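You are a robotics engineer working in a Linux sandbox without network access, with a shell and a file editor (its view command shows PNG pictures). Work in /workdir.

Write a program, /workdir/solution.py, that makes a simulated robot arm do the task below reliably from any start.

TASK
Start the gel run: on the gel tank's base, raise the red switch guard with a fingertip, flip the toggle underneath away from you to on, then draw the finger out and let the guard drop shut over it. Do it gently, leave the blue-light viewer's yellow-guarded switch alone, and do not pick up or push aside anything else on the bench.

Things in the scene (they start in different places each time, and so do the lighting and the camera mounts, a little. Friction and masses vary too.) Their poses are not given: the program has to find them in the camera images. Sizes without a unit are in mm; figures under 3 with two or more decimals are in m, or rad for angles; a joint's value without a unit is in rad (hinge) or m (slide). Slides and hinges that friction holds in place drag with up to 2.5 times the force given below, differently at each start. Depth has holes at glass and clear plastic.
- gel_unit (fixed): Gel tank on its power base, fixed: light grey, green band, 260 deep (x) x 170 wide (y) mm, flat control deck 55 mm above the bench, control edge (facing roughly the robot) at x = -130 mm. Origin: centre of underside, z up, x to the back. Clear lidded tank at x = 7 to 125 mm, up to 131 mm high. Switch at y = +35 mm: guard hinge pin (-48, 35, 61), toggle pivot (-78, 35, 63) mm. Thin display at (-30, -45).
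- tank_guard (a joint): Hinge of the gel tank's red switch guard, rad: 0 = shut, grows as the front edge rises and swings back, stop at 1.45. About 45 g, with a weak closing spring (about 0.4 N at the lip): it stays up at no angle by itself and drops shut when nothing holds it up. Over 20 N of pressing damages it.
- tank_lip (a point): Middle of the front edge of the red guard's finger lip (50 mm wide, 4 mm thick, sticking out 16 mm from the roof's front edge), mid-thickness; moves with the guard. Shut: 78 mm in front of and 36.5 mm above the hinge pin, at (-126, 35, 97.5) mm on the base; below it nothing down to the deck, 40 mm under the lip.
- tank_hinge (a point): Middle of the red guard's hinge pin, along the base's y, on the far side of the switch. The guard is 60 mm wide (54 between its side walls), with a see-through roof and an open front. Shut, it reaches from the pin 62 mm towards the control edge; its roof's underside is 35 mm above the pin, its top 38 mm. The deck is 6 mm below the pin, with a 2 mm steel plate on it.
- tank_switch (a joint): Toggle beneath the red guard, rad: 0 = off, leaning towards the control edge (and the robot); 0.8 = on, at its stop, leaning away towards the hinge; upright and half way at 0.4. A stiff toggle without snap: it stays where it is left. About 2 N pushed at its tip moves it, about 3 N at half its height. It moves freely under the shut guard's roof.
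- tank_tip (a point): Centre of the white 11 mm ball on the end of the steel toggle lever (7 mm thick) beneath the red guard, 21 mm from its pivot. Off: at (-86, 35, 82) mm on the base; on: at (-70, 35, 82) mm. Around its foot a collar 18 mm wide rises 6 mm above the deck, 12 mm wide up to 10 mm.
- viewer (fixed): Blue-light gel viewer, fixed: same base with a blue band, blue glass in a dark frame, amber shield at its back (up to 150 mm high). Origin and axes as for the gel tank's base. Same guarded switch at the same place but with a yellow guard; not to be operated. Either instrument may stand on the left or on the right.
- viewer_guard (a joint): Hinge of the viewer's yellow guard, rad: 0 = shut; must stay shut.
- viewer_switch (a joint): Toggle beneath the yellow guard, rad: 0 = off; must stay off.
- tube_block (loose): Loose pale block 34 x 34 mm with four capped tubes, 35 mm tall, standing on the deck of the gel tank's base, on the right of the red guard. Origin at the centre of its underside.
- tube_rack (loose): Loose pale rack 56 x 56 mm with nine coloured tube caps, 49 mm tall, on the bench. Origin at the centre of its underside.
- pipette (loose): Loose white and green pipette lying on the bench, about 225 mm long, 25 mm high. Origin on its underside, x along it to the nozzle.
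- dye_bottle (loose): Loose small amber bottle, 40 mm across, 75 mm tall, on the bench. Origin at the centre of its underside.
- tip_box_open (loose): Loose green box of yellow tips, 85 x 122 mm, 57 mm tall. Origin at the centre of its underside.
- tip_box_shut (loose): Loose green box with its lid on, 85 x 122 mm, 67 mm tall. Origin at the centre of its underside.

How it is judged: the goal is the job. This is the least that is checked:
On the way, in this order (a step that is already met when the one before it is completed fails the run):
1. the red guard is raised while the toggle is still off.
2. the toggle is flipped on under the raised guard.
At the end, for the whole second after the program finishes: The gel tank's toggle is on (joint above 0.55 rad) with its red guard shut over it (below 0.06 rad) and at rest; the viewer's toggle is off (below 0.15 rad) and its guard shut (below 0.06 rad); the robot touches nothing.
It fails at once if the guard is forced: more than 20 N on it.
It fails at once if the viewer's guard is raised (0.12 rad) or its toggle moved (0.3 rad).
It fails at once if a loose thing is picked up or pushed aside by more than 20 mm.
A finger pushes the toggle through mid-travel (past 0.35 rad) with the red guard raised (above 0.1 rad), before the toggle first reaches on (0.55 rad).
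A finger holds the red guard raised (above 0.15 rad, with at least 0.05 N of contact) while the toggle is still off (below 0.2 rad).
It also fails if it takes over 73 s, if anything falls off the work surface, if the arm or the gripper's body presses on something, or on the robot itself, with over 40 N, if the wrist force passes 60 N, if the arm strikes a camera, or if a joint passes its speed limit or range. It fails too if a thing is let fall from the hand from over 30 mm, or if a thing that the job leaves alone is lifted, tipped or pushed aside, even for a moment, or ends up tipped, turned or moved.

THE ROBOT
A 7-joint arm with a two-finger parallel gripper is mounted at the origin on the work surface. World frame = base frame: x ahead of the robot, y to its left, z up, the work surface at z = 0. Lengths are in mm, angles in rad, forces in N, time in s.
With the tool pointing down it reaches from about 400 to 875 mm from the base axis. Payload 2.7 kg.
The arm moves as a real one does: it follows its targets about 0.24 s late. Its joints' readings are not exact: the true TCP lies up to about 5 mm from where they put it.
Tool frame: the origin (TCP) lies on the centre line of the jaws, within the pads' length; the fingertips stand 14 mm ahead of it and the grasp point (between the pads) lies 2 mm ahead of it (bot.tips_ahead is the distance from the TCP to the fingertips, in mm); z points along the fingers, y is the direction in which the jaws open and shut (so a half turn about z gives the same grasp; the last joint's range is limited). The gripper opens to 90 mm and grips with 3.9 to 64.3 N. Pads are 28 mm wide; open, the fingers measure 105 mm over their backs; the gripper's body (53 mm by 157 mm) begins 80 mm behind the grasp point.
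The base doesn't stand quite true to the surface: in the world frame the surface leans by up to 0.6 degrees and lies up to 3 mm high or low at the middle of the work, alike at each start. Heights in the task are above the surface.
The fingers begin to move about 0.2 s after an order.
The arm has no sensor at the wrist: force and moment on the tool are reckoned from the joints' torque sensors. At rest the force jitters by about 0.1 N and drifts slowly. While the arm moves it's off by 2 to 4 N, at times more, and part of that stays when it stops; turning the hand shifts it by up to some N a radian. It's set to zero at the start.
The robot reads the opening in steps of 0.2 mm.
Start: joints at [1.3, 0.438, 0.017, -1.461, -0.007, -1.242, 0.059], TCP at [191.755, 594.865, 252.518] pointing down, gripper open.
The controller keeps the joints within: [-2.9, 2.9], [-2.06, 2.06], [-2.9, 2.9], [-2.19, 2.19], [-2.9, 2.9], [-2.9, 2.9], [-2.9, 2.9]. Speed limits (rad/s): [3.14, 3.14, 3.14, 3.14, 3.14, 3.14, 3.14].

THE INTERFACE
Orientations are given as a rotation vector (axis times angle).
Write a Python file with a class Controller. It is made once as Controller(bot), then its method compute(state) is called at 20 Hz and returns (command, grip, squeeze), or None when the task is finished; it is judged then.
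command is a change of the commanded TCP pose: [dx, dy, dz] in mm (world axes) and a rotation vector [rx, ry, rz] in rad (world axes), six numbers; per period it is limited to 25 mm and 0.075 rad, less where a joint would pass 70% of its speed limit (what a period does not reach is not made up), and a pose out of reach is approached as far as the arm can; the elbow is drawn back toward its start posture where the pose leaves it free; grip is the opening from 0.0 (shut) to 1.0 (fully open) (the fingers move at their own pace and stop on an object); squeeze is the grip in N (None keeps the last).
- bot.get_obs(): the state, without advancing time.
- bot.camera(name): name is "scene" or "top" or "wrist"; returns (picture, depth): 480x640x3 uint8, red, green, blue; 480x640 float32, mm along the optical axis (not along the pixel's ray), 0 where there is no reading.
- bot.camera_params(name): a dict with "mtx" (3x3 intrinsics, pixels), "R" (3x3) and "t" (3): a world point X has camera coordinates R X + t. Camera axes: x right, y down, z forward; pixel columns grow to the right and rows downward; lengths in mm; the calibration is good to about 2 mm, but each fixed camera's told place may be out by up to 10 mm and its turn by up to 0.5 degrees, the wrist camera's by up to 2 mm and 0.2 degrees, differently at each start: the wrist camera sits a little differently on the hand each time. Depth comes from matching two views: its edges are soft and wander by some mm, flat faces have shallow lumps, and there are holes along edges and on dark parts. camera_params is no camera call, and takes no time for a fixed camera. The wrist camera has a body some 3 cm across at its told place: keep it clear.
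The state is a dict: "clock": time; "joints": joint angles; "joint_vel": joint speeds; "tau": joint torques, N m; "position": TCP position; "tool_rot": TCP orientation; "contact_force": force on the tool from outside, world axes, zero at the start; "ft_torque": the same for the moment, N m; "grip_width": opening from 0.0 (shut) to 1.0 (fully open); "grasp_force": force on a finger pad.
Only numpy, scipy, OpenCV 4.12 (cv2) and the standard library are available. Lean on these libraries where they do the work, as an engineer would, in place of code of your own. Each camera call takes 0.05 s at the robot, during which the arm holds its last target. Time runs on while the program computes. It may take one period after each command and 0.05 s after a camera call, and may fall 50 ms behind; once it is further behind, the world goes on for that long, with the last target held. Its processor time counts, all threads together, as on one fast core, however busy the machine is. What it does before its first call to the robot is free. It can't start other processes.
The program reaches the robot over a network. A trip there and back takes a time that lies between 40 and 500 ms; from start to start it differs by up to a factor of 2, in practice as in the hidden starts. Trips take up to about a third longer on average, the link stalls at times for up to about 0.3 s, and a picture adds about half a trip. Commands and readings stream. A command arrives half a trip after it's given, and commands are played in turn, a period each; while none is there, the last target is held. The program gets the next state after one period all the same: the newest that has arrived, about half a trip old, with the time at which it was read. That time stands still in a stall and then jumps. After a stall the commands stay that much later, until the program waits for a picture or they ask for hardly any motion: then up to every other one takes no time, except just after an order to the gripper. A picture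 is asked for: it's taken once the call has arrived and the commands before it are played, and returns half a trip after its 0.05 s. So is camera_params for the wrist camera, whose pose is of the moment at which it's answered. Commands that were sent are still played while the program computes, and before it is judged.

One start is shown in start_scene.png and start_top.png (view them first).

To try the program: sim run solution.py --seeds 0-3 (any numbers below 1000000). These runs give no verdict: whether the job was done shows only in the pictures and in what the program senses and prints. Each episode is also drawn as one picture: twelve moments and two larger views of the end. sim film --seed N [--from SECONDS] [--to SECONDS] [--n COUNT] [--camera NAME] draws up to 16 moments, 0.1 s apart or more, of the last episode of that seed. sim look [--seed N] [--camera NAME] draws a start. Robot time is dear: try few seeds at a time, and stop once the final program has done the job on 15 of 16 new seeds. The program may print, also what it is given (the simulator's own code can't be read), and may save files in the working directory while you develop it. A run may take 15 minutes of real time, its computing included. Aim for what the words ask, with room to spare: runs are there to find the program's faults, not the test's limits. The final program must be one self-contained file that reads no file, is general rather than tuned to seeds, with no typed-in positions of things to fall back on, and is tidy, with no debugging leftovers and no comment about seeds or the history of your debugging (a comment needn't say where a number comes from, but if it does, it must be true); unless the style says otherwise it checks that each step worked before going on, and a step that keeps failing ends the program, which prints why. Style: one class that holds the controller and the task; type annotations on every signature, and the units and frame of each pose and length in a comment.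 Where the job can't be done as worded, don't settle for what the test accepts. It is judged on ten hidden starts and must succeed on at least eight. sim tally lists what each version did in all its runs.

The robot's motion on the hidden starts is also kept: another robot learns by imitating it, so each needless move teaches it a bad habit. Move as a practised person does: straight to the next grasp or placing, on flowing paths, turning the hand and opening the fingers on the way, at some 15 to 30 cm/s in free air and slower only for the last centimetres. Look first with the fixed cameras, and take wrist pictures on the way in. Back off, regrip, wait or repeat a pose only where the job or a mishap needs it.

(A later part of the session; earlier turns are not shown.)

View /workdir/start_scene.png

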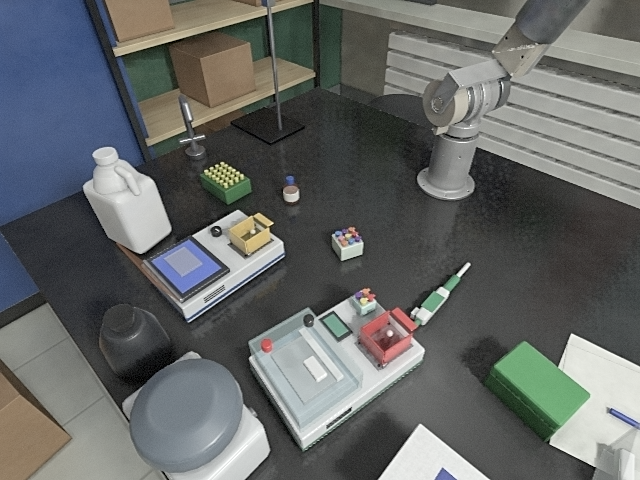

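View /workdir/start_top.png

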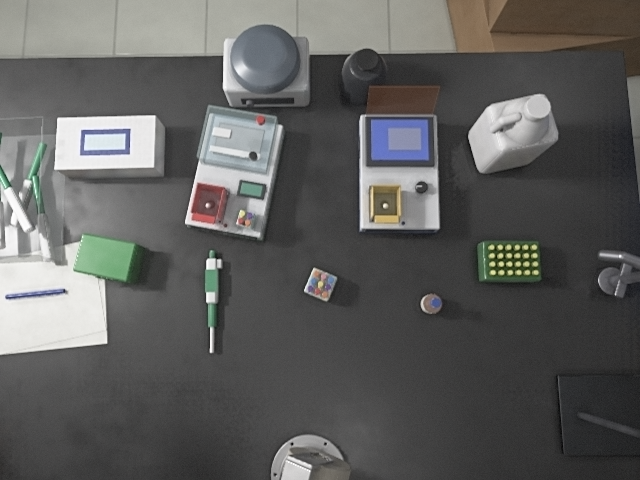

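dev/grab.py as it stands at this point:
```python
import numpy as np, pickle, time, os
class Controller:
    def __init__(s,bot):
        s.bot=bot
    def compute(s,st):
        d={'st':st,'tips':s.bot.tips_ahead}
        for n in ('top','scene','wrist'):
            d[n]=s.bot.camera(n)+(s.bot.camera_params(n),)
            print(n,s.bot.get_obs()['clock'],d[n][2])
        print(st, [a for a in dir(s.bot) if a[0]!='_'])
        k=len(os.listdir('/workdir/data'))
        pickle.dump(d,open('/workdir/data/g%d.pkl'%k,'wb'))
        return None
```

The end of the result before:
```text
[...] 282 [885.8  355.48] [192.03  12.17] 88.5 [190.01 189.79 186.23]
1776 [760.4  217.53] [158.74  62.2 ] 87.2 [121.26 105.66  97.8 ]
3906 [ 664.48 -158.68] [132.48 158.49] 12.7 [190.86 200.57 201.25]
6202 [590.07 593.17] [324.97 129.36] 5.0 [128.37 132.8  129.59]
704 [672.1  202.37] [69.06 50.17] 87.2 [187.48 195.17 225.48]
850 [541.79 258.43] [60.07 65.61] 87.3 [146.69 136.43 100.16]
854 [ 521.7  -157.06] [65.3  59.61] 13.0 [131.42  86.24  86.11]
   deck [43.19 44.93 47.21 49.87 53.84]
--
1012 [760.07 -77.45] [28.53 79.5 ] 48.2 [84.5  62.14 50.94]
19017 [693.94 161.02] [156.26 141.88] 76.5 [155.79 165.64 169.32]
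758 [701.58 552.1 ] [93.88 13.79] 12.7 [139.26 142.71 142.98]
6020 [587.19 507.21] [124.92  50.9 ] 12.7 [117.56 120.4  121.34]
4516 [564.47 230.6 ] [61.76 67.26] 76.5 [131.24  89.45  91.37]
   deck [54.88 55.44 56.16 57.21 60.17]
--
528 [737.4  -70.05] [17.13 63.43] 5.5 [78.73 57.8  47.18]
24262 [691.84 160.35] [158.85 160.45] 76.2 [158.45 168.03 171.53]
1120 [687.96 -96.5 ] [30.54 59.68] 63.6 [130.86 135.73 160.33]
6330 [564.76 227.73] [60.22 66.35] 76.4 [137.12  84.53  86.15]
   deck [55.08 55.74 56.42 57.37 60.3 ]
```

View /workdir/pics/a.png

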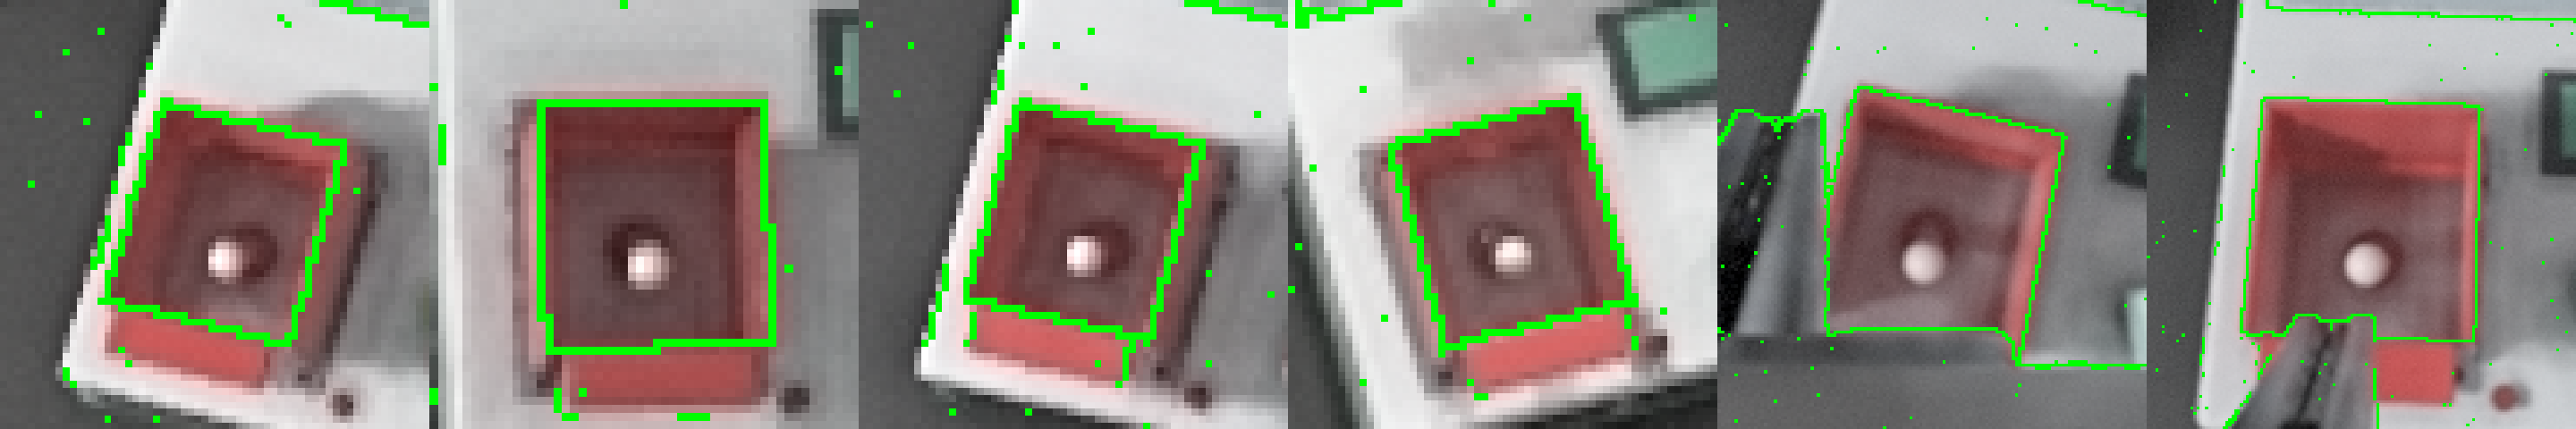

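```bash
cd /workdir; cat > solution.py <<'E'
"""Start the gel run: raise the red guard with the shut fingers, flip the toggle on, draw out.

Lengths are in mm, angles in rad, times in s and forces in N. Frames:
  world  the robot's base frame;
  unit   the gel tank's base: origin at the centre of its underside, x to its back, z up;
  tool   origin at the TCP, z along the fingers, x towards the wrist camera.
The fingers work with their narrow leading edge, which faces the guard. The "nail" is the
point where that edge ends at the fingertips; paths at the switch are paths of the nail.
"""
from typing import Any, Generator, NamedTuple

import cv2
import numpy as np
from scipy.interpolate import CubicSpline
from scipy.ndimage import map_coordinates
from scipy.spatial.transform import Rotation, Slerp

Order = tuple[np.ndarray, float, float]  # pose change (mm, rad, world), opening, squeeze (N)
Steps = Generator[Order, None, Any]

# The switch (unit frame, mm; angles in rad).
DECK_Z = 55.0
HINGE = np.array([-48.0, 35.0, 61.0])
PIVOT = np.array([-78.0, 35.0, 63.0])
LIP = np.array([-78.0, 0.0, 36.5])  # from the hinge, guard shut
ROOF = np.array([[x, y, z] for x in (-62.0, 3.0) for y in (-30.0, 30.0) for z in (35.0, 38.0)])  # likewise
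LEVER_LENGTH, LEVER_RADIUS, BALL_RADIUS = 21.0, 3.5, 5.5
TOGGLE_UPRIGHT, TOGGLE_STOP = 0.4, 0.8

# The robot (mm, rad, s, N).
PERIOD = 0.05
PAD_WIDTH = 28.0
SQUEEZE = 15.0
SHOULDER = np.array([0.0, 0.0, 259.0])  # world
WRIST_TO_TCP = 318.0
MIN_WRIST_REACH = 440.0  # any nearer to the shoulder, the elbow comes close to its limit

# The motion (nail positions in the unit frame, mm; speeds in mm/s; angles in rad).
LOOK = np.array([-150.0, 35.0, 135.0])
CLEAR = np.array([-152.0, 35.0, 105.0])
PUSH_Z = 77.0
LIFT_ANGLE = 0.5
LEANS = np.radians(np.arange(20.0, 1.0, -1.0))  # of the hand from upright, the preferred first
FLY_SPEED, NEAR_SPEED, TOUCH_SPEED, PUSH_SPEED = 280.0, 110.0, 55.0, 25.0
ACCELERATION = 450.0  # mm/s^2

# The checks (rad, N).
GUARD_RAISED, GUARD_SHUT, TOGGLE_ON = 0.25, 0.05, 0.66
FORCE_LIMIT = 13.0
TRIES = 3


class StepFailed(Exception):
    """A step of the task did not work; the message says why."""


class Pose(NamedTuple):
    """A frame in the world: its origin (mm) and its orientation."""

    origin: np.ndarray
    rot: Rotation


class View(NamedTuple):
    """A picture with its camera: a world point X (mm) has camera coordinates R X + t."""

    rgb: np.ndarray
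    depth: np.ndarray  # mm along the optical axis, 0 in holes
    mtx: np.ndarray
    R: np.ndarray
    t: np.ndarray


class Controller:
    """Finds the guarded switch and works it; the task is a generator of one order per period."""

    def __init__(self, bot: Any) -> None:
        self.bot = bot
        self.state: dict[str, Any] = bot.get_obs()
        self.target = self._tool()  # commanded TCP pose, world
        self.nail = np.array([PAD_WIDTH / 2, 0.0, bot.tips_ahead])  # tool frame, mm
        self.unit = Pose(np.zeros(3), Rotation.identity())  # world; set from the pictures
        self.lean = 0.0  # rad from upright, fingertips towards the guard

        wrist = bot.camera_params("wrist")
        self.wrist_mtx = wrist["mtx"]
        self.wrist_R = wrist["R"] @ self.target.rot.as_matrix()  # tool to camera
        self.wrist_t = wrist["R"] @ self.target.origin + wrist["t"]  # mm
        self.steps = self._task()

    def compute(self, state: dict[str, Any]) -> Order | None:
        self.state = state
        try:
            return next(self.steps, None)
        except StepFailed as why:
            print(f"Stopped: {why}")
            return None

    # ---- The task ----

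    def _task(self) -> Steps:
        yield from self._approach()
        yield from self._raise_guard()
        try:
            yield from self._flip_toggle()
        except StepFailed:
            yield from self._draw_out()
            raise
        yield from self._draw_out()
        yield from self._confirm()

    def _approach(self) -> Steps:
        """Find the switch from above, fly to it, and fix its pose with the wrist camera."""
        self._find_unit(self._top_view)
        self._choose_lean()
        yield from self._fly(self._tcp_for(LOOK))
        yield from self._settle()
        self._find_unit(self._wrist_view)

    def _raise_guard(self) -> Steps:
        """Dip the fingertips under the lip and carry it up along its arc."""
        for _ in range(TRIES):
            dip = [self._lip(0.0) - [10.0, 0.0, 0.0], self._under_lip(0.0, 21.0) - [5.0, 0.0, 0.0]]
            # The fingers rise faster than the lip, so that friction helps to lift it.
            lift = [self._under_lip(share * LIFT_ANGLE, 20.0 - 8.0 * share) for share in np.linspace(0, 1, 5)]
            free = yield from self._stroke(dip + lift, [NEAR_SPEED] + [TOUCH_SPEED] * 6, FORCE_LIMIT)
            if free:
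                yield from self._settle()
                if self._guard_angle(self._wrist_view()) > GUARD_RAISED:
                    return
            yield from self._stroke([self._nail_position() - [25.0, 0.0, 0.0], LOOK], [TOUCH_SPEED, NEAR_SPEED])
            yield from self._settle()
            self._find_unit(self._wrist_view)
        raise StepFailed("the guard did not come up")

    def _flip_toggle(self) -> Steps:
        """With the lip leaning on the fingers, lower their tips to the toggle and push it over."""
        start, end = self._at_toggle(0.0), self._at_toggle(TOGGLE_STOP)
        path = [start + [-5.0, 0.0, 12.0], start + [-2.5, 0.0, 1.5], start + [2.5, 0.0, 0.0], end]
        speeds = [NEAR_SPEED, TOUCH_SPEED, PUSH_SPEED, PUSH_SPEED]
        for _ in range(TRIES):
            free = yield from self._stroke(path, speeds, FORCE_LIMIT)
            yield from self._settle()
            angle = self._toggle_angle(self._wrist_view())
            if angle > TOGGLE_ON:
                return
            if not free:
                raise StepFailed(f"the fingers met too much force with the toggle at {angle:.2f} rad")
            shortfall = self._at_toggle(TOGGLE_STOP) - self._at_toggle(angle)
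            path, speeds = [self._nail_position() + np.minimum(shortfall, 4.0)], [PUSH_SPEED]
        raise StepFailed(f"the toggle stays at {angle:.2f} rad")

    def _draw_out(self) -> Steps:
        """Back out level, so that the lip rides down the fingers until the guard is shut."""
        leave = self._under_lip(0.0, self._lip(0.0)[2] - PUSH_Z - 3.0)
        yield from self._stroke([self._at_toggle(0.0), leave, CLEAR], [NEAR_SPEED, TOUCH_SPEED, NEAR_SPEED])

    def _confirm(self) -> Steps:
        """See that the guard lies shut over a toggle that is on."""
        for _ in range(TRIES):
            yield from self._settle()
            view = self._wrist_view()
            guard, toggle = self._guard_angle(view), self._toggle_angle(view)
            if guard < GUARD_SHUT and toggle > TOGGLE_ON:
                print(f"Done: toggle at {toggle:.2f} rad, guard at {guard:.2f} rad")
                return
        raise StepFailed(f"at the end the toggle is at {toggle:.2f} rad and the guard at {guard:.2f} rad")

    # ---- Geometry (unit frame and mm unless said otherwise) ----

    def _to_world(self, points: np.ndarray) -> np.ndarray:
        return self.unit.origin + self.unit.rot.apply(points)

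    def _to_unit(self, points: np.ndarray) -> np.ndarray:
        return self.unit.rot.apply(points - self.unit.origin, inverse=True)

    @staticmethod
    def _on_guard(points: np.ndarray, angle: float) -> np.ndarray:
        """Where points of the guard, given from its hinge when shut, are at a hinge angle."""
        return HINGE + Rotation.from_euler("y", angle).apply(points)

    def _lip(self, angle: float) -> np.ndarray:
        return self._on_guard(LIP, angle)

    @staticmethod
    def _ball(angle: float) -> np.ndarray:
        slant = angle - TOGGLE_UPRIGHT
        return PIVOT + LEVER_LENGTH * np.array([np.sin(slant), 0.0, np.cos(slant)])

    def _under_lip(self, angle: float, below: float) -> np.ndarray:
        """The nail when the fingers' edge touches the lip `below` mm above it, at a guard angle."""
        return self._lip(angle) + below * np.array([np.tan(self.lean), 0.0, -1.0])

    def _at_toggle(self, angle: float) -> np.ndarray:
        """The nail, at pushing height, when the fingers just touch the ball or its lever."""
        ball, slant = self._ball(angle), angle - TOGGLE_UPRIGHT
        at_ball = ball[0] - BALL_RADIUS / np.cos(self.lean) + (ball[2] - PUSH_Z) * np.tan(self.lean)
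        at_lever = PIVOT[0] + (PUSH_Z - PIVOT[2]) * np.tan(slant) - LEVER_RADIUS / np.cos(slant)
        return np.array([min(at_ball, at_lever), PIVOT[1], PUSH_Z])

    def _hand(self) -> Rotation:
        """The working orientation (world): jaws across the unit, wrist camera on the guard's side."""
        return self.unit.rot * Rotation.from_euler("xy", [np.pi, -self.lean])

    def _tcp_for(self, nail: np.ndarray) -> np.ndarray:
        """The TCP position (world) that puts the nail at a point of the unit frame."""
        return self._to_world(nail) - self._hand().apply(self.nail)

    def _nail_position(self) -> np.ndarray:
        """Where the nail is commanded to be."""
        return self._to_unit(self.target.origin + self.target.rot.apply(self.nail))

    def _tool(self) -> Pose:
        """The TCP pose as last read (world)."""
        return Pose(np.array(self.state["position"]), Rotation.from_rotvec(self.state["tool_rot"]))

    def _choose_lean(self) -> None:
        """Lean the hand as far as the elbow can fold: the more it leans, the better it gets under the lip."""
        for self.lean in LEANS:
            tcps = self._tcp_for(np.array([CLEAR, self._under_lip(0.0, 21.0) - [5.0, 0.0, 0.0]]))
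            wrists = tcps - self._hand().apply([0.0, 0.0, WRIST_TO_TCP])
            if np.linalg.norm(wrists - SHOULDER, axis=1).min() >= MIN_WRIST_REACH:
                return

    # ---- Motion ----

    def _fly(self, goal: np.ndarray) -> Steps:
        """Swing round the base to a TCP position (world), coming down on it towards the end."""
        ends = np.array([self.target.origin, goal])
        share = np.linspace(0.0, 1.0, 200)
        radius = np.interp(share, [0, 1], np.hypot(ends[:, 0], ends[:, 1]))
        bearing = np.interp(share, [0, 1], np.arctan2(ends[:, 1], ends[:, 0]))
        height = np.interp(share**3, [0, 1], ends[:, 2])
        path = np.column_stack([radius * np.cos(bearing), radius * np.sin(bearing), height])
        yield from self._follow(path, np.full(len(path), FLY_SPEED), np.inf)

    def _stroke(self, nails: list[np.ndarray], speeds: list[float], force_limit: float = np.inf) -> Steps:
        """Take the nail smoothly through points (unit frame), each reached at its own top speed."""
        knots = np.vstack([self.target.origin, self._tcp_for(np.array(nails))])
        along = np.r_[0.0, np.cumsum(np.linalg.norm(np.diff(knots, axis=0), axis=1))]
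        samples = np.linspace(0.0, along[-1], 200)
        path = CubicSpline(along, knots, bc_type="natural")(samples)
        caps = np.array(speeds)[np.searchsorted(along[1:-1], samples)]
        return (yield from self._follow(path, caps, force_limit))

    def _follow(self, path: np.ndarray, caps: np.ndarray, force_limit: float) -> Steps:
        """Run along TCP positions (world) from rest to rest, turning the hand on the way.

        Returns False if it broke off because the force on the tool changed by over the limit.
        """
        along = np.r_[0.0, np.cumsum(np.linalg.norm(np.diff(path, axis=0), axis=1))]
        caps = np.r_[0.0, caps[1:-1], 0.0]
        speed = np.sqrt((caps**2 + 2 * ACCELERATION * np.abs(along[:, None] - along)).min(axis=1))
        clock = np.r_[0.0, np.cumsum(2 * np.diff(along) / (speed[:-1] + speed[1:]))]
        ticks = np.linspace(0.0, clock[-1], int(np.ceil(clock[-1] / PERIOD)) + 1)[1:]
        turn = Slerp([0.0, 1.0], Rotation.concatenate([self.target.rot, self._hand()]))
        force_before = np.array(self.state["contact_force"])
        for reached in np.interp(ticks, clock, along):
            if np.linalg.norm(self.state["contact_force"] - force_before) > force_limit:
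                return False
            position = np.array([np.interp(reached, along, axis) for axis in path.T])
            yield self._order(Pose(position, turn(reached / along[-1])))
        return True

    def _settle(self) -> Steps:
        """Hold the target until the arm, which lags, has all but stopped there (1.5 s at most)."""
        for _ in range(round(1.5 / PERIOD)):
            before = self.state
            yield self._order(self.target)
            elapsed = self.state["clock"] - before["clock"]
            moved = np.linalg.norm(self.state["position"] - before["position"])
            if moved < 10.0 * elapsed and np.linalg.norm(self.state["position"] - self.target.origin) < 5.0:
                return

    def _order(self, pose: Pose) -> Order:
        """The order that makes a TCP pose (world) the target, with the fingers shut."""
        change = np.r_[pose.origin - self.target.origin, (pose.rot * self.target.rot.inv()).as_rotvec()]
        self.target = pose
        return change, 0.0, SQUEEZE

    # ---- Vision ----

    def _top_view(self) -> View:
        params = self.bot.camera_params("top")
        return View(*self.bot.camera("top"), params["mtx"], params["R"], params["t"])

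    def _wrist_view(self) -> View:
        rgb, depth = self.bot.camera("wrist")
        self.state = self.bot.get_obs()
        tool = self._tool()
        R = self.wrist_R @ tool.rot.inv().as_matrix()
        return View(rgb, depth, self.wrist_mtx, R, self.wrist_t - R @ tool.origin)

    def _pixels(self, view: View, points: np.ndarray) -> np.ndarray:
        """Column and row of points of the unit frame."""
        seen = (self._to_world(points) @ view.R.T + view.t) @ view.mtx.T
        return seen[:, :2] / seen[:, 2:]

    @staticmethod
    def _rays(view: View, mask: np.ndarray) -> tuple[np.ndarray, np.ndarray]:
        """The camera's place (world, mm) and the masked pixels' rays (world, per mm of depth)."""
        rows, cols = np.nonzero(mask)
        pixels = np.column_stack([cols, rows, np.ones(len(rows))])
        return -view.R.T @ view.t, pixels @ np.linalg.inv(view.mtx).T @ view.R

    @staticmethod
    def _holes(view: View) -> np.ndarray:
        """Holes in the depth, without the specks and the thin ones along edges."""
        return cv2.morphologyEx((view.depth == 0).astype(np.uint8), cv2.MORPH_OPEN, np.ones((7, 7)))

    def _find_unit(self, take_view: Any) -> None:
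        """Set the unit's pose from the red guard's clear roof, a sharp-edged hole in the depth."""
        for _ in range(TRIES):
            view = take_view()
            count, labels, stats, _ = cv2.connectedComponentsWithStats(self._holes(view), connectivity=4)
            for label in range(1, count):
                if stats[label, cv2.CC_STAT_AREA] < 300:
                    continue
                roof = labels == label
                red, green, blue = cv2.mean(view.rgb, roof.astype(np.uint8))[:3]
                if red - green < max(8.0, 2.0 * (green - blue)):  # grey, yellow or amber
                    continue
                unit = self._fit_roof(view, roof, 0.0)
                if unit is not None:
                    unit = self._fit_roof(view, roof, self._deck_height(view, unit) - DECK_Z)
                if unit is not None:
                    self.unit = unit
                    return
        raise StepFailed("the red guard is not to be seen")

    def _fit_roof(self, view: View, roof: np.ndarray, bench_z: float) -> Pose | None:
        """The unit's pose if the masked pixels have the roof's size, with the bench at a world height."""
        eye, rays = self._rays(view, roof)
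        centre = HINGE + ROOF.mean(axis=0)
        flat = (eye + rays * (bench_z + centre[2] - eye[2]) / rays[:, 2:])[:, :2]
        middle, sides, degrees = cv2.minAreaRect(flat.astype(np.float32))
        if min(sides) < 52.0 or max(sides) > 76.0:
            return None
        rot = Rotation.from_euler("z", (degrees + 45.0) % 90.0 - 45.0, degrees=True)  # its front faces the robot
        return Pose(np.r_[middle, bench_z + centre[2]] - rot.apply(centre), rot)

    def _deck_height(self, view: View, unit: Pose) -> float:
        """World height (mm) of the bare deck round the guard."""
        valid = np.zeros(view.depth.shape, bool)
        valid[::2, ::2] = view.depth[::2, ::2] > 0
        eye, rays = self._rays(view, valid)
        points = eye + rays * view.depth[valid][:, None]
        x, y, z = unit.rot.apply(points - unit.origin, inverse=True).T
        behind = (-34 < x) & (x < -4) & (0 < y) & (y < 72)
        beside = (-110 < x) & (x < -55) & (-16 < y) & (y < -6)
        deck = (behind | beside) & (np.abs(z - DECK_Z) < 25)
        if deck.sum() < 20:
            raise StepFailed("the deck round the guard is not to be seen")
        return float(np.median(points[deck, 2]))

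    def _guard_angle(self, view: View) -> float:
        """The hinge angle at which the roof's outline fits the hole in the depth best."""
        holes = self._holes(view)
        angles = np.arange(-0.04, 1.0, 0.02)
        scores = []
        for angle in angles:
            outline = cv2.convexHull(np.round(16 * self._pixels(view, self._on_guard(ROOF, angle))).astype(np.int32))
            roof = cv2.fillConvexPoly(np.zeros_like(holes), outline, 1, shift=4)
            scores.append(2 * cv2.countNonZero(roof & holes) - cv2.countNonZero(roof))
        return float(angles[np.argmax(scores)])

    def _toggle_angle(self, view: View) -> float:
        """The toggle angle at which the white ball stands out best from its surroundings."""
        angles = np.arange(-0.1, 0.95, 0.01)
        balls = np.array([self._ball(angle) for angle in angles])
        radius = BALL_RADIUS * view.mtx[0, 0] / (view.R @ self._to_world(PIVOT + [0, 0, LEVER_LENGTH]) + view.t)[2]
        reach = int(np.ceil(1.4 * radius))
        distance = np.hypot(*np.mgrid[-reach:reach + 1, -reach:reach + 1])
        disc, ring = distance <= radius, (distance > radius) & (distance <= 1.4 * radius)
        kernel = disc / disc.sum() - ring / ring.sum()
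        contrast = cv2.filter2D(view.rgb[..., 1].astype(np.float32), -1, kernel)
        scores = map_coordinates(contrast, self._pixels(view, balls).T[::-1], order=1)
        return float(angles[np.argmax(scores)])
E
cat > dev/wrap.txt <<'E'

import pickle, os
_Base=Controller
class Controller(_Base):
    def __init__(s,bot):
        s.log=[];s.views=[];super().__init__(bot)
    def compute(s,st):
        o=super().compute(st)
        s.log.append((st,s.target.origin.copy(),s.target.rot.as_rotvec()))
        if o is None:
            k=len([f for f in os.listdir('/workdir/data') if f[0]=='r'])
            print('saved',k,'lean',np.degrees(s.lean),'q4',min(l[0]['joints'][3] for l in s.log))
            pickle.dump(dict(log=s.log,views=s.views,unit=(s.unit.origin,s.unit.rot.as_rotvec()),lean=s.lean,nail=s.nail),open('/workdir/data/r%d.pkl'%k,'wb'))
        return o
    def _top_view(s):
        v=super()._top_view();s.views.append((tuple(v),s.state));return v
    def _wrist_view(s):
        v=super()._wrist_view();s.views.append((tuple(v),s.state));return v
    def _find_unit(s,t):
        super()._find_unit(t);print('unit',s.unit.origin.round(1),s.unit.rot.as_rotvec(degrees=True)[2].round(1))
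    def _guard_angle(s,v):
        a=super()._guard_angle(v);print('t %.1f guard %.2f'%(s.state['clock'],a));return a
    def _toggle_angle(s,v):
        a=super()._toggle_angle(v);print('t %.1f toggle %.2f'%(s.state['clock'],a));return a
E
cat > dev/an.py <<'E'
import sys,pickle,numpy as np,cv2
sys.path.insert(0,'/workdir')
import solution as S
from scipy.spatial.transform import Rotation as Ro
np.set_printoptions(precision=1,suppress=True,linewidth=170)
def load(k):
    d=pickle.load(open(f'/workdir/data/r{k}.pkl','rb'))
    c=S.Controller.__new__(S.Controller);c.unit=S.Pose(d['unit'][0],Ro.from_rotvec(d['unit'][1]));c.lean=d['lean'];c.nail=d['nail']
    return d,c
if __name__=='__main__':
    rows=[]
    for k in sys.argv[2:]:
        d,c=load(k)
        if sys.argv[1]=='v':
            F0=None
            for st,p,r in d['log']:
                a=c._to_unit(st['position']+Ro.from_rotvec(st['tool_rot']).apply(c.nail));t=c._to_unit(p+Ro.from_rotvec(r).apply(c.nail))
                if np.linalg.norm(a-[-110,35,100])<65:
                    if F0 is None:F0=st['contact_force']
                    print('%.2f'%st['clock'],t,a,c.unit.rot.inv().apply(st['contact_force']-F0))
        row=[]
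        for v,st in d['views'][1:6]:
            v=S.View(*v);u,w=c._pixels(v,np.array([[-85,35,90.]]))[0].astype(int)
            im=cv2.resize(v.rgb[w-80:w+80,u-80:u+80,::-1],None,fx=3,fy=3,interpolation=cv2.INTER_CUBIC)
            ta=c._toggle_angle(v);ga=c._guard_angle(v)
            nail=c._to_unit(st['position']+Ro.from_rotvec(st['tool_rot']).apply(c.nail))
            for P,col in((c._ball(ta)[None],(0,255,0)),(c._on_guard(S.ROOF,ga),(255,255,0)),(c._lip(ga)[None],(255,0,0)),(nail[None],(0,255,255))):
                for q in c._pixels(v,P):cv2.circle(im,tuple(((q-[u-80,w-80]+.5)*3-.5).round().astype(int).tolist()),2,col,-1)
            cv2.putText(im,'%s g%.2f t%.2f %s'%(k,ga,ta,nail),(5,20),0,.55,(0,255,255),2)
            row.append(im)
        rows.append(np.hstack((row+[row[0]*0]*5)[:5]))
    cv2.imwrite('/workdir/pics/a.png',np.vstack(rows))
E
cat solution.py dev/wrap.txt > dev/t.py; sim run dev/t.py --seeds 0 && python3 dev/an.py v 0
```

View /workdir/pics/a.png

```text
seed 0: ran (13.21 s, 0.05 s of it while the program computed)
  peaks (forces smoothed over 0.04 s; joint_speed as a share of its limit): {'wrist_N': 11.18, 'joint_speed': 0.19}
  printed:
    unit [6.416e+02 1.740e+02 6.000e-01] -14.0
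    unit [631.7 176.7   1. ] -13.5
    t 6.5 guard 0.52
    t 8.6 toggle 0.43
    t 9.1 toggle 0.56
    t 9.6 toggle 0.78
    t 11.8 guard 0.02
    t 11.8 toggle 0.84
    Done: toggle at 0.84 rad, guard at 0.02 rad
    saved 0 lean 20.0 q4 -2.0238755576705936
seed 0 drawn, picture: /workdir/pics/film_6_0.png
1 run
2.86 [-139.4   36.   134.6] [-146.    49.   148.7] [0. 0. 0.]
2.91 [-139.4   36.   134.6] [-144.    45.5  145.7] [ 1.6  0.1 -0. ]
2.96 [-139.4   36.   134.6] [-142.5   42.8  143.1] [1.2 0.7 0.7]
3.00 [-139.4   36.   134.6] [-141.7   41.2  141.3] [ 1.1  0.7 -0.4]
3.04 [-139.4   36.   134.6] [-141.    39.9  139.9] [ 1.3  1.4 -0.2]
3.11 [-139.4   36.   134.6] [-140.3   38.6  138.3] [ 1.9  1.3 -0.7]
3.16 [-139.4   36.   134.6] [-139.8   37.7  137.5] [ 1.6  0.1 -0.9]
3.21 [-139.4   36.   134.6] [-139.3   37.   137.1] [ 1.4  0.1 -0.6]
3.26 [-139.4   36.   134.6] [-138.8   36.2  136.9] [1.4 0.4 0.2]
3.31 [-139.4   36.   134.6] [-138.3   35.5  136.8] [ 0.9  0.2 -0.2]
3.36 [-139.4   36.   134.6] [-137.8   34.7  136.7] [ 0.4 -0.2  0. ]
3.41 [-139.4   36.   134.6] [-137.3   34.   136.7] [-0.   0.  -0.1]
3.46 [-139.4   36.   134.6] [-136.9   33.3  136.7] [ 0.  -0.1  0.5]
3.51 [-139.4   36.   134. ] [-137.    33.3  136.4] [-0.3  0.3  0.3]
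3.82 [-139.3   35.9  132.4] [-139.1   35.5  134.1] [ 0.7 -0.5 -0.4]
3.87 [-139.2   35.8  129.6] [-139.2   35.6  134. ] [ 0.4 -0.8 -0.5]
3.92 [-139.1   35.6  125.6] [-139.2   35.7  133.9] [ 0.4 -0.6 -0.5]
3.96 [-138.8   35.4  120.6] [-139.3   35.7  133.8] [ 0.4 -0.7 -0.2]
4.02 [-138.4   35.2  115.2] [-139.3   35.7  133.7] [ 0.1 -0.3 -0.2]
4.07 [-137.8   35.1  109.7] [-139.3   35.8  133.5] [ 0.1 -0.2  0.1]
4.12 [-137.1   35.   104.4] [-139.2   36.1  133.3] [ 0.5 -0.5 -0.1]
4.17 [-136.5   34.9  100.2] [-139.1   36.3  132.8] [ 0.2 -0.  -0. ]
4.22 [-135.9   34.9   97.1] [-138.9   36.6  132.1] [0.9 0.3 0.2]
4.27 [-135.4   34.9   94.4] [-138.6   37.   130.9] [ 1.3 -0.4  0.6]
4.32 [-134.8   34.9   91.7] [-138.2   37.1  128.4] [ 0.5  0.2 -0.3]
4.36 [-134.1   34.9   89. ] [-137.9   37.   125.3] [ 0.1 -0.7 -1. ]
4.39 [-133.3   34.9   86.4] [-137.7   36.8  122.3] [-0.2 -0.5 -0.4]
4.47 [-132.2   34.9   83.9] [-137.1   36.2  115. ] [ 1.2 -0.2  0.7]
4.51 [-130.9   34.9   81.5] [-136.7   35.9  111. ] [ 0.9 -0.8  0.9]
4.57 [-129.2   34.9   79.3] [-136.    35.5  106. ] [ 0.9 -0.2  0.4]
4.61 [-127.1   34.9   77.6] [-135.5   35.3  102.7] [-0.3 -0.1  0.6]
4.67 [-124.5   34.9   76.6] [-135.    35.2   98.5] [-0.4 -0.3 -0.4]
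4.72 [-121.8   34.9   76.5] [-134.4   35.2   95.3] [0.3 0.  1.1]
4.76 [-119.2   34.9   77.3] [-133.9   35.2   92.8] [ 0.8 -0.4 -0.4]
4.82 [-117.1   34.9   79. ] [-132.9   35.2   89.5] [ 0.3 -0.4  0. ]
4.87 [-116.    34.9   81.5] [-131.9   35.2   86.8] [ 0.  -0.9 -0. ]
4.90 [-115.3   34.9   84.2] [-131.1   35.2   85.2] [ 0.1  0.1 -0.1]
4.97 [-114.8   34.9   86.9] [-129.5   34.5   82. ] [-0.4  0.1 -0.4]
5.02 [-114.1   35.    89.5] [-128.3   33.5   79.8] [-0.4  0.1 -0.6]
5.05 [-113.2   35.    92.1] [-127.5   32.6   78.5] [0.4 0.1 0. ]
5.12 [-111.9   35.    94.6] [-125.3   31.4   77.3] [-0.5 -0.9 -0.5]
5.15 [-110.5   35.    96.9] [-123.6   31.9   77.7] [-0.8 -1.3 -0.6]
5.21 [-109.    35.    99.2] [-120.5   33.4   79.2] [-0.8 -1.6  0.1]
5.27 [-107.5   35.   101.5] [-118.1   34.5   80.5] [ 0.4 -0.9  0.1]
5.32 [-106.    35.   103.8] [-117.3   34.4   81.4] [-2.3  0.4 -0.7]
5.35 [-104.5   35.   106.1] [-117.    34.4   82.3] [-1.8  0.3 -0.7]
5.42 [-103.    35.   108.4] [-115.7   34.5   85.4] [-0.3 -0.7 -1.4]
5.47 [-101.3   35.   110.6] [-114.4   34.6   88.3] [-0.1 -0.4 -0.9]
5.50 [-99.6  35.  112.7] [-113.5   34.8   90.3] [ 0.4 -0.7 -1.9]
5.57 [-97.8  35.  114.8] [-111.5   35.1   94.4] [ 0.2 -0.7 -1.5]
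5.62 [-96.1  35.  116.8] [-109.9   35.2   97.3] [-0.7 -0.4 -1.1]
5.66 [-95.  35. 118.] [-108.6   35.4   99.6] [ 0.3 -0.5 -1.4]
5.72 [-94.6  35.  118.4] [-106.8   35.5  102.7] [ 1.2 -0.7 -1.8]
5.77 [-94.6  35.  118.4] [-105.3   35.5  105.3] [ 0.   0.  -1.2]
5.82 [-94.6  35.  118.4] [-103.7   35.5  107.7] [-0.4  0.5 -1.5]
5.86 [-94.6  35.  118.4] [-102.3   35.5  109.6] [ 0.5  0.7 -1.4]
5.90 [-94.6  35.  118.4] [-100.9   35.5  111.4] [ 0.4 -0.6 -1.1]
5.97 [-94.6  35.  118.4] [-98.7  35.6 114.2] [ 0.7 -0.8 -0.9]
6.01 [-94.6  35.  118.4] [-97.6  35.6 115.6] [ 0.4  0.5 -1.4]
6.07 [-94.6  35.  118.4] [-96.4  35.6 117. ] [ 0.3  0.7 -1.3]
6.11 [-94.6  35.  118.4] [-95.8  35.6 117.7] [-0.1  0.9 -1.9]
6.14 [-94.6  35.  118.4] [-95.5  35.5 118.1] [ 0.1  0.7 -1.9]
6.21 [-94.6  35.  117.9] [-95.1  35.4 118.6] [ 0.5  0.5 -2. ]
6.53 [-94.6  35.  116.2] [-94.5  35.5 119.3] [ 0.4  0.3 -1.8]
6.57 [-94.7  35.  113.4] [-94.4  35.5 119.4] [ 0.3  0.2 -1.8]
6.62 [-94.7  35.  109.5] [-94.4  35.6 119.5] [ 0.1  0.3 -1.5]
6.68 [-94.8  35.  104.5] [-94.4  35.6 119.5] [ 0.3  0.5 -1.7]
6.73 [-94.9  35.   99. ] [-94.3  35.6 119.5] [ 0.3  0.5 -1.5]
6.77 [-95.   35.   94.1] [-94.3  35.6 119.5] [ 0.   0.3 -1.6]
6.83 [-95.1  35.   90.3] [-94.3  35.7 119.4] [-0.4  0.5 -1.4]
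6.88 [-95.1  35.   87.4] [-94.2  35.7 119.3] [-0.4  0.6 -1.4]
6.93 [-95.   35.   84.7] [-93.5  36.8 119.5] [-0.4  0.  -0.2]
6.98 [-94.6  35.   82. ] [-92.4  38.4 118.5] [-0.7  0.   0.5]
7.03 [-93.6  35.   79.5] [-92.2  38.8 116. ] [ 0.2 -0.7 -0.2]
7.08 [-92.3  35.   78.3] [-92.8  38.4 110.6] [-0.1  0.4  0.7]
7.13 [-91.2  35.   77.8] [-93.5  37.6 105.5] [-0.4  0.9  1.3]
7.18 [-90.   35.   77.4] [-94.1  36.9 100.7] [0.3 0.9 0.8]
7.23 [-88.8  35.   77.2] [-94.4  36.4  96.4] [ 0.7  1.2 -0.1]
7.27 [-87.6  35.   77. ] [-94.5  36.2  93.7] [0.5 1.  0.3]
7.33 [-86.4  35.   76.9] [-94.4  35.8  89.1] [ 0.1 -0.8 -0.2]
7.38 [-85.1  35.   76.8] [-94.   35.6  86.2] [ 0.5 -0.6  0.3]
7.43 [-83.9  35.   76.7] [-93.4  35.5  83.8] [ 0.6 -1.  -0.1]
7.47 [-82.6  35.   76.7] [-92.7  35.4  82.3] [ 1.1 -0.4 -0.2]
7.53 [-81.4  35.   76.7] [-91.9  35.   80.5] [1.1 0.7 0.5]
7.58 [-80.1  35.   76.8] [-91.2  34.5  79.2] [1.  1.  0.1]
7.63 [-78.9  35.   76.8] [-90.6  33.8  78.1] [0.6 1.4 0. ]
7.68 [-77.7  35.   76.9] [-90.   33.1  77.1] [0.6 1.5 0.2]
7.73 [-76.4  35.   77. ] [-89.4  32.3  76.3] [ 0.3  1.5 -0.7]
7.78 [-75.9  35.   77. ] [-88.1  32.4  76.1] [ 0.3  1.6 -0.8]
7.83 [-75.9  35.   77. ] [-86.5  32.8  76.3] [-0.7  0.4  0.5]
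7.88 [-75.9  35.   77. ] [-85.6  33.2  76.3] [-4.9 -0.1  2.6]
7.93 [-75.9  35.   77. ] [-84.3  33.8  76.2] [-5.3 -0.7  1.7]
7.97 [-75.9  35.   77. ] [-83.5  34.1  76.2] [-6.  -1.4  2.2]
8.03 [-75.9  35.   77. ] [-81.8  34.6  76.4] [-5.6 -1.1  2.6]
8.08 [-75.9  35.   77. ] [-80.5  34.8  76.5] [-5.  -0.5  2.5]
8.13 [-75.9  35.   77. ] [-79.4  34.9  76.6] [-4.8 -0.7  2.3]
8.18 [-75.9  35.   77. ] [-78.8  34.9  76.7] [-4.9 -0.8  2.3]
8.23 [-75.9  35.   77. ] [-78.   34.9  76.8] [-5.1 -1.3  3. ]
8.28 [-75.5  35.   77. ] [-77.6  35.   76.9] [-5.4 -1.4  2.9]
8.59 [-74.4  35.   77. ] [-76.9  35.   76.8] [-5.8 -1.7  4.1]
8.65 [-73.3  35.   77. ] [-76.9  35.   76.8] [-5.8 -1.9  4.3]
8.70 [-72.3  35.   77. ] [-76.9  35.   76.8] [-5.9 -1.8  4.3]
8.75 [-71.9  35.   77. ] [-76.9  35.   76.8] [-6.  -1.9  4.3]
8.80 [-71.9  35.   77. ] [-76.8  35.   76.8] [-5.9 -1.8  4.5]
8.83 [-71.4  35.   77. ] [-76.8  35.   76.8] [-6.  -1.7  4.6]
9.17 [-70.2  35.   77. ] [-73.8  35.   77. ] [-6.3 -2.7  3.7]
9.22 [-69.  35.  77.] [-73.5  35.   77. ] [-6.2 -2.9  3.9]
9.27 [-68.5  35.   77. ] [-73.2  35.   77. ] [-6.  -2.4  3.8]
9.32 [-68.5  35.   77. ] [-73.1  35.   77. ] [-6.1 -2.5  3.8]
9.37 [-69.  35.  77.] [-72.9  35.   77. ] [-5.8 -2.4  3.6]
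9.65 [-70.6  35.   77. ] [-70.9  34.9  76.6] [-8.3 -3.   4.6]
9.71 [-73.3  35.   77. ] [-70.8  35.   76.6] [-8.9 -3.3  5.2]
9.75 [-77.1  35.   77. ] [-70.8  35.   76.6] [-9.3 -3.5  5.5]
9.81 [-81.8  35.   77. ] [-70.8  35.   76.5] [-9.5 -3.6  5.9]
9.86 [-86.3  35.   77. ] [-70.8  35.   76.5] [-9.5 -3.6  5.9]
9.90 [-89.7  35.   77. ] [-70.8  35.   76.5] [-9.4 -3.6  6. ]
9.96 [-92.4  35.   77. ] [-70.8  35.   76.6] [-9.7 -3.8  5.9]
10.00 [-95.1  35.   77. ] [-70.8  35.   76.6] [-9.4 -4.5  5.1]
10.04 [-97.8  35.   77. ] [-71.1  35.4  76.6] [-5.5 -7.3  4.1]
10.11 [-100.5   35.    77.1] [-73.6  37.1  76. ] [ 0.9 -0.6  1.5]
10.16 [-103.2   35.    77.2] [-77.2  38.4  74.9] [1.9 0.5 0. ]
10.21 [-105.9   35.    77.4] [-81.1  38.3  74.2] [ 1.1 -0.3 -1.1]
10.25 [-108.5   35.    77.6] [-84.1  37.7  74.1] [ 1.4 -0.3 -0.7]
10.28 [-111.2   35.    78. ] [-86.4  37.1  74.4] [ 2.  -0.9 -0.9]
10.34 [-113.8   35.    78.4] [-90.   36.4  75.1] [ 1.2 -0.5 -0.3]
10.41 [-116.5   35.    79. ] [-93.8  36.1  76.1] [ 1.2  0.3 -0.4]
10.46 [-119.    35.    79.8] [-96.6  36.   76.7] [ 1.4  0.8 -1.2]
10.51 [-121.9   35.    80.9] [-99.3  36.   77.3] [ 0.9  0.8 -0.6]
10.55 [-125.7   35.    82.6] [-101.6   36.    77.6] [ 0.8  0.3 -0.5]
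10.58 [-130.2   35.    85.3] [-103.4   36.    77.9] [ 1.2  0.2 -0.3]
10.66 [-134.5   35.    88.4] [-107.5   35.9   78.5] [ 2.4 -0.6 -0.3]
10.70 [-138.6   35.    91.8] [-109.7   35.9   78.9] [2.  0.2 0. ]
10.75 [-142.6   35.    95.5] [-112.4   35.8   79.4] [ 0.9 -0.1 -0.1]
10.80 [-146.    35.    98.8] [-115.    35.9   80.2] [ 1.2 -0.1 -0.1]
10.86 [-148.7   35.   101.5] [-118.2   36.3   81.4] [0.9 0.3 0.2]
10.91 [-150.5   35.   103.4] [-121.2   36.8   82.9] [ 1.7  0.2 -0.7]
10.96 [-151.6   35.   104.6] [-124.6   37.1   84.9] [ 1.8  0.6 -1.7]
11.01 [-152.   35.  105.] [-128.7   36.8   87.2] [ 1.8  0.1 -1.9]
11.06 [-152.   35.  105.] [-132.7   36.5   89.9] [ 1.5 -0.4 -0.7]
11.10 [-152.   35.  105.] [-135.9   36.4   92.4] [ 0.8 -1.2 -1.6]
11.16 [-152.   35.  105.] [-140.1   36.3   95.8] [ 0.2 -0.3 -2. ]
11.19 [-152.   35.  105.] [-142.2   36.3   97.7] [ 0.4 -0.3 -1.5]
11.26 [-152.   35.  105.] [-145.7   36.3  100.9] [-0.1 -1.  -1.1]
11.30 [-152.   35.  105.] [-147.3   36.3  102.4] [-0.3 -0.6 -1.1]
11.36 [-152.   35.  105.] [-149.    36.2  103.9] [-0.4 -0.4 -1.5]
11.41 [-152.   35.  105.] [-149.9   36.1  104.6] [ 0.2 -0.2 -1.4]
11.46 [-152.   35.  105.] [-150.5   35.9  105.1] [ 0.8 -0.2 -1.4]
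11.49 [-152.   35.  105.] [-150.8   35.8  105.3] [ 0.3 -0.1 -1.6]
11.54 [-152.   35.  105.] [-151.2   35.6  105.4] [ 0.7  0.2 -1.4]
```

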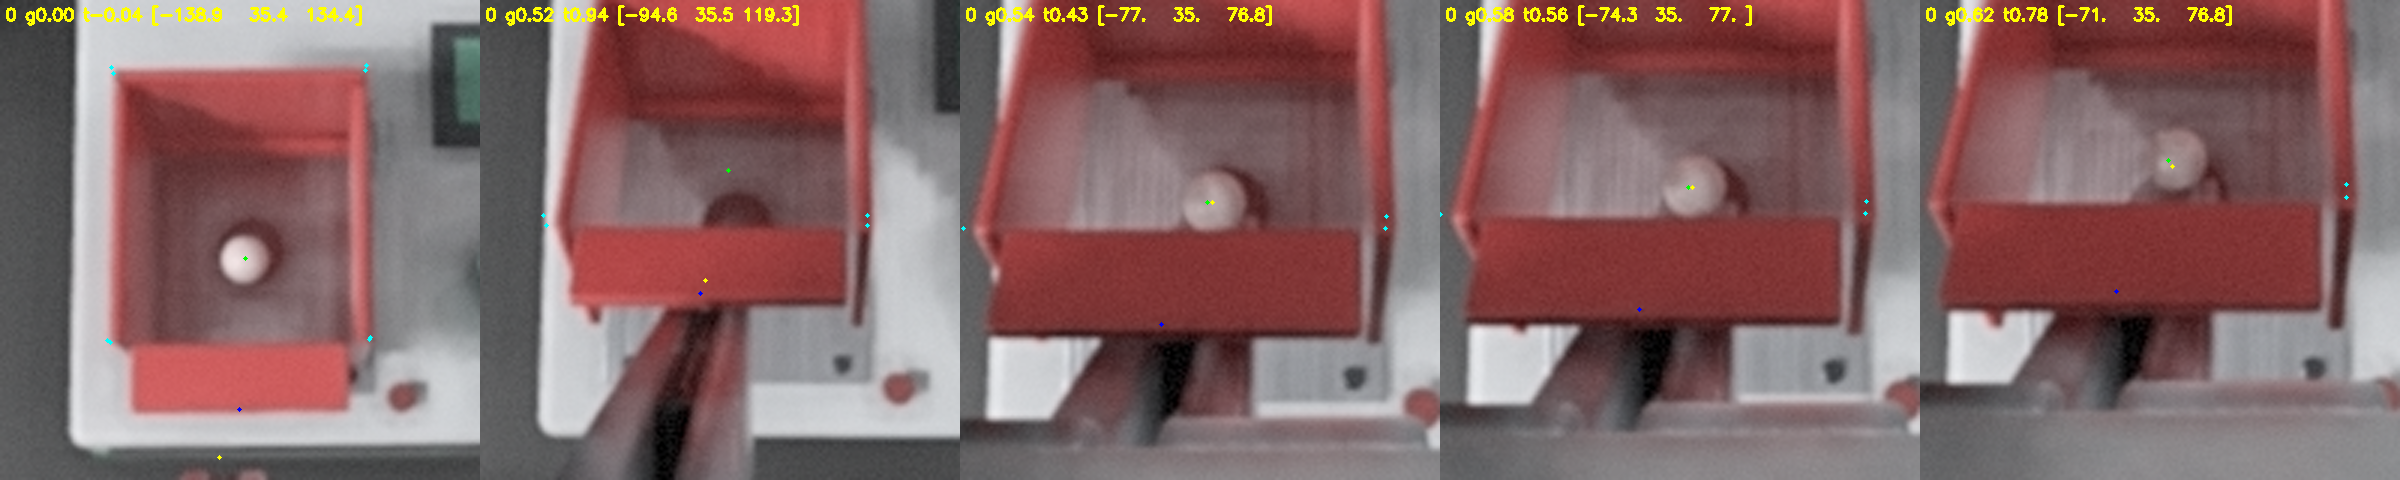

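```bash
cd /workdir; cat > dev/fing2.py <<'E'
import sys;sys.path.insert(0,'dev')
from an import *
def cloud(v,st):
    r,u=np.mgrid[:480,:640]
    X=(np.dstack([u,r,u*0+1])@np.linalg.inv(v.mtx).T*v.depth[...,None]-v.t)@v.R
    return ((X-st['position'])@Ro.from_rotvec(st['tool_rot']).as_matrix())[(v.depth>0)&(v.depth<230)]
for k in range(4):
    d=pickle.load(open(f'data/g{k}.pkl','rb'));im,z,p=d['wrist'];T=cloud(S.View(im,z,p['mtx'],p['R'],p['t']),d['st'])
    for sg in(1,-1):
        s=T[(T[:,2]>-45)&(T[:,2]<5)&(abs(T[:,1]*sg-50)<15)];s=s[s[:,0]>np.percentile(s[:,0],95)-1.5];print(k,sg,np.median(s,0),end=' ')
    print()
d,c=load(0)
out=[]
for i in(1,6):
    v,st=d['views'][i];v=S.View(*v);T=cloud(v,st)
    for a in range(-50,20,10):
        s=T[(T[:,2]>a)&(T[:,2]<a+10)&(abs(T[:,1])<20)&(T[:,0]>6)]
        print(a,len(s),np.percentile(s[:,0],[25,50,75,95]),np.percentile(s[:,1],[3,50,97]))
    z=v.depth;h=cv2.applyColorMap(np.clip((z-120)*2,0,255).astype('u1'),cv2.COLORMAP_TURBO);h[z==0]=0
    out+=[cv2.resize(a[245:345,240:340],None,fx=5,fy=5,interpolation=0) for a in(v.rgb[...,::-1],h)]
cv2.imwrite('pics/a.png',np.hstack(out))
E
python3 dev/fing2.py; sim film --seed 0 --from 3.5 --to 12 --n 16 --camera scene
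```

View /workdir/pics/a.png

```text
0 1 [ 12.   50.1 -25.9] 0 -1 [ 11.7 -47.2 -27.5] 
1 1 [ 13.1  49.2 -26.7] 1 -1 [ 13.  -47.9 -26.1] 
2 1 [ 11.5  50.  -25.8] 2 -1 [ 11.6 -47.7 -27. ] 
3 1 [ 12.1  48.1 -26.7] 3 -1 [ 12.  -49.4 -27. ] 
-50 463 [11.4 12.  12.2 12.6] [-8.2 -1.7 11.5]
-40 555 [10.1 11.6 12.1 12.5] [-7.2  0.9 10.8]
-30 346 [11.3 11.9 12.3 12.7] [-7.3  0.7 10.4]
-20 253 [11.3 11.8 12.2 12.6] [-6.9  0.5  9.6]
-10 208 [11.2 11.6 12.  12.3] [-6.6  0.6  8.8]
0 141 [11.3 11.6 12.1 12.3] [-6.8  0.1  8. ]
10 20 [ 7.7  9.1 10.7 11. ] [-8.7  0.7  8.1]
-50 472 [11.5 12.  12.3 12.6] [-8.5 -1.8 11.6]
-40 544 [10.1 11.6 12.2 12.5] [-7.6  0.4 10.9]
-30 349 [11.1 11.8 12.2 12.5] [-7.5  1.1 10.5]
-20 256 [11.2 11.7 12.1 12.4] [-6.6  1.2  9.6]
-10 211 [11.1 11.6 12.  12.3] [-6.8  0.6  8.9]
0 134 [11.  11.5 12.  12.4] [-5.9  1.   8.4]
10 28 [ 8.6  9.7 10.7 11.5] [-9.1 -0.9  7.7]
picture: /workdir/pics/part_0_0.png
```

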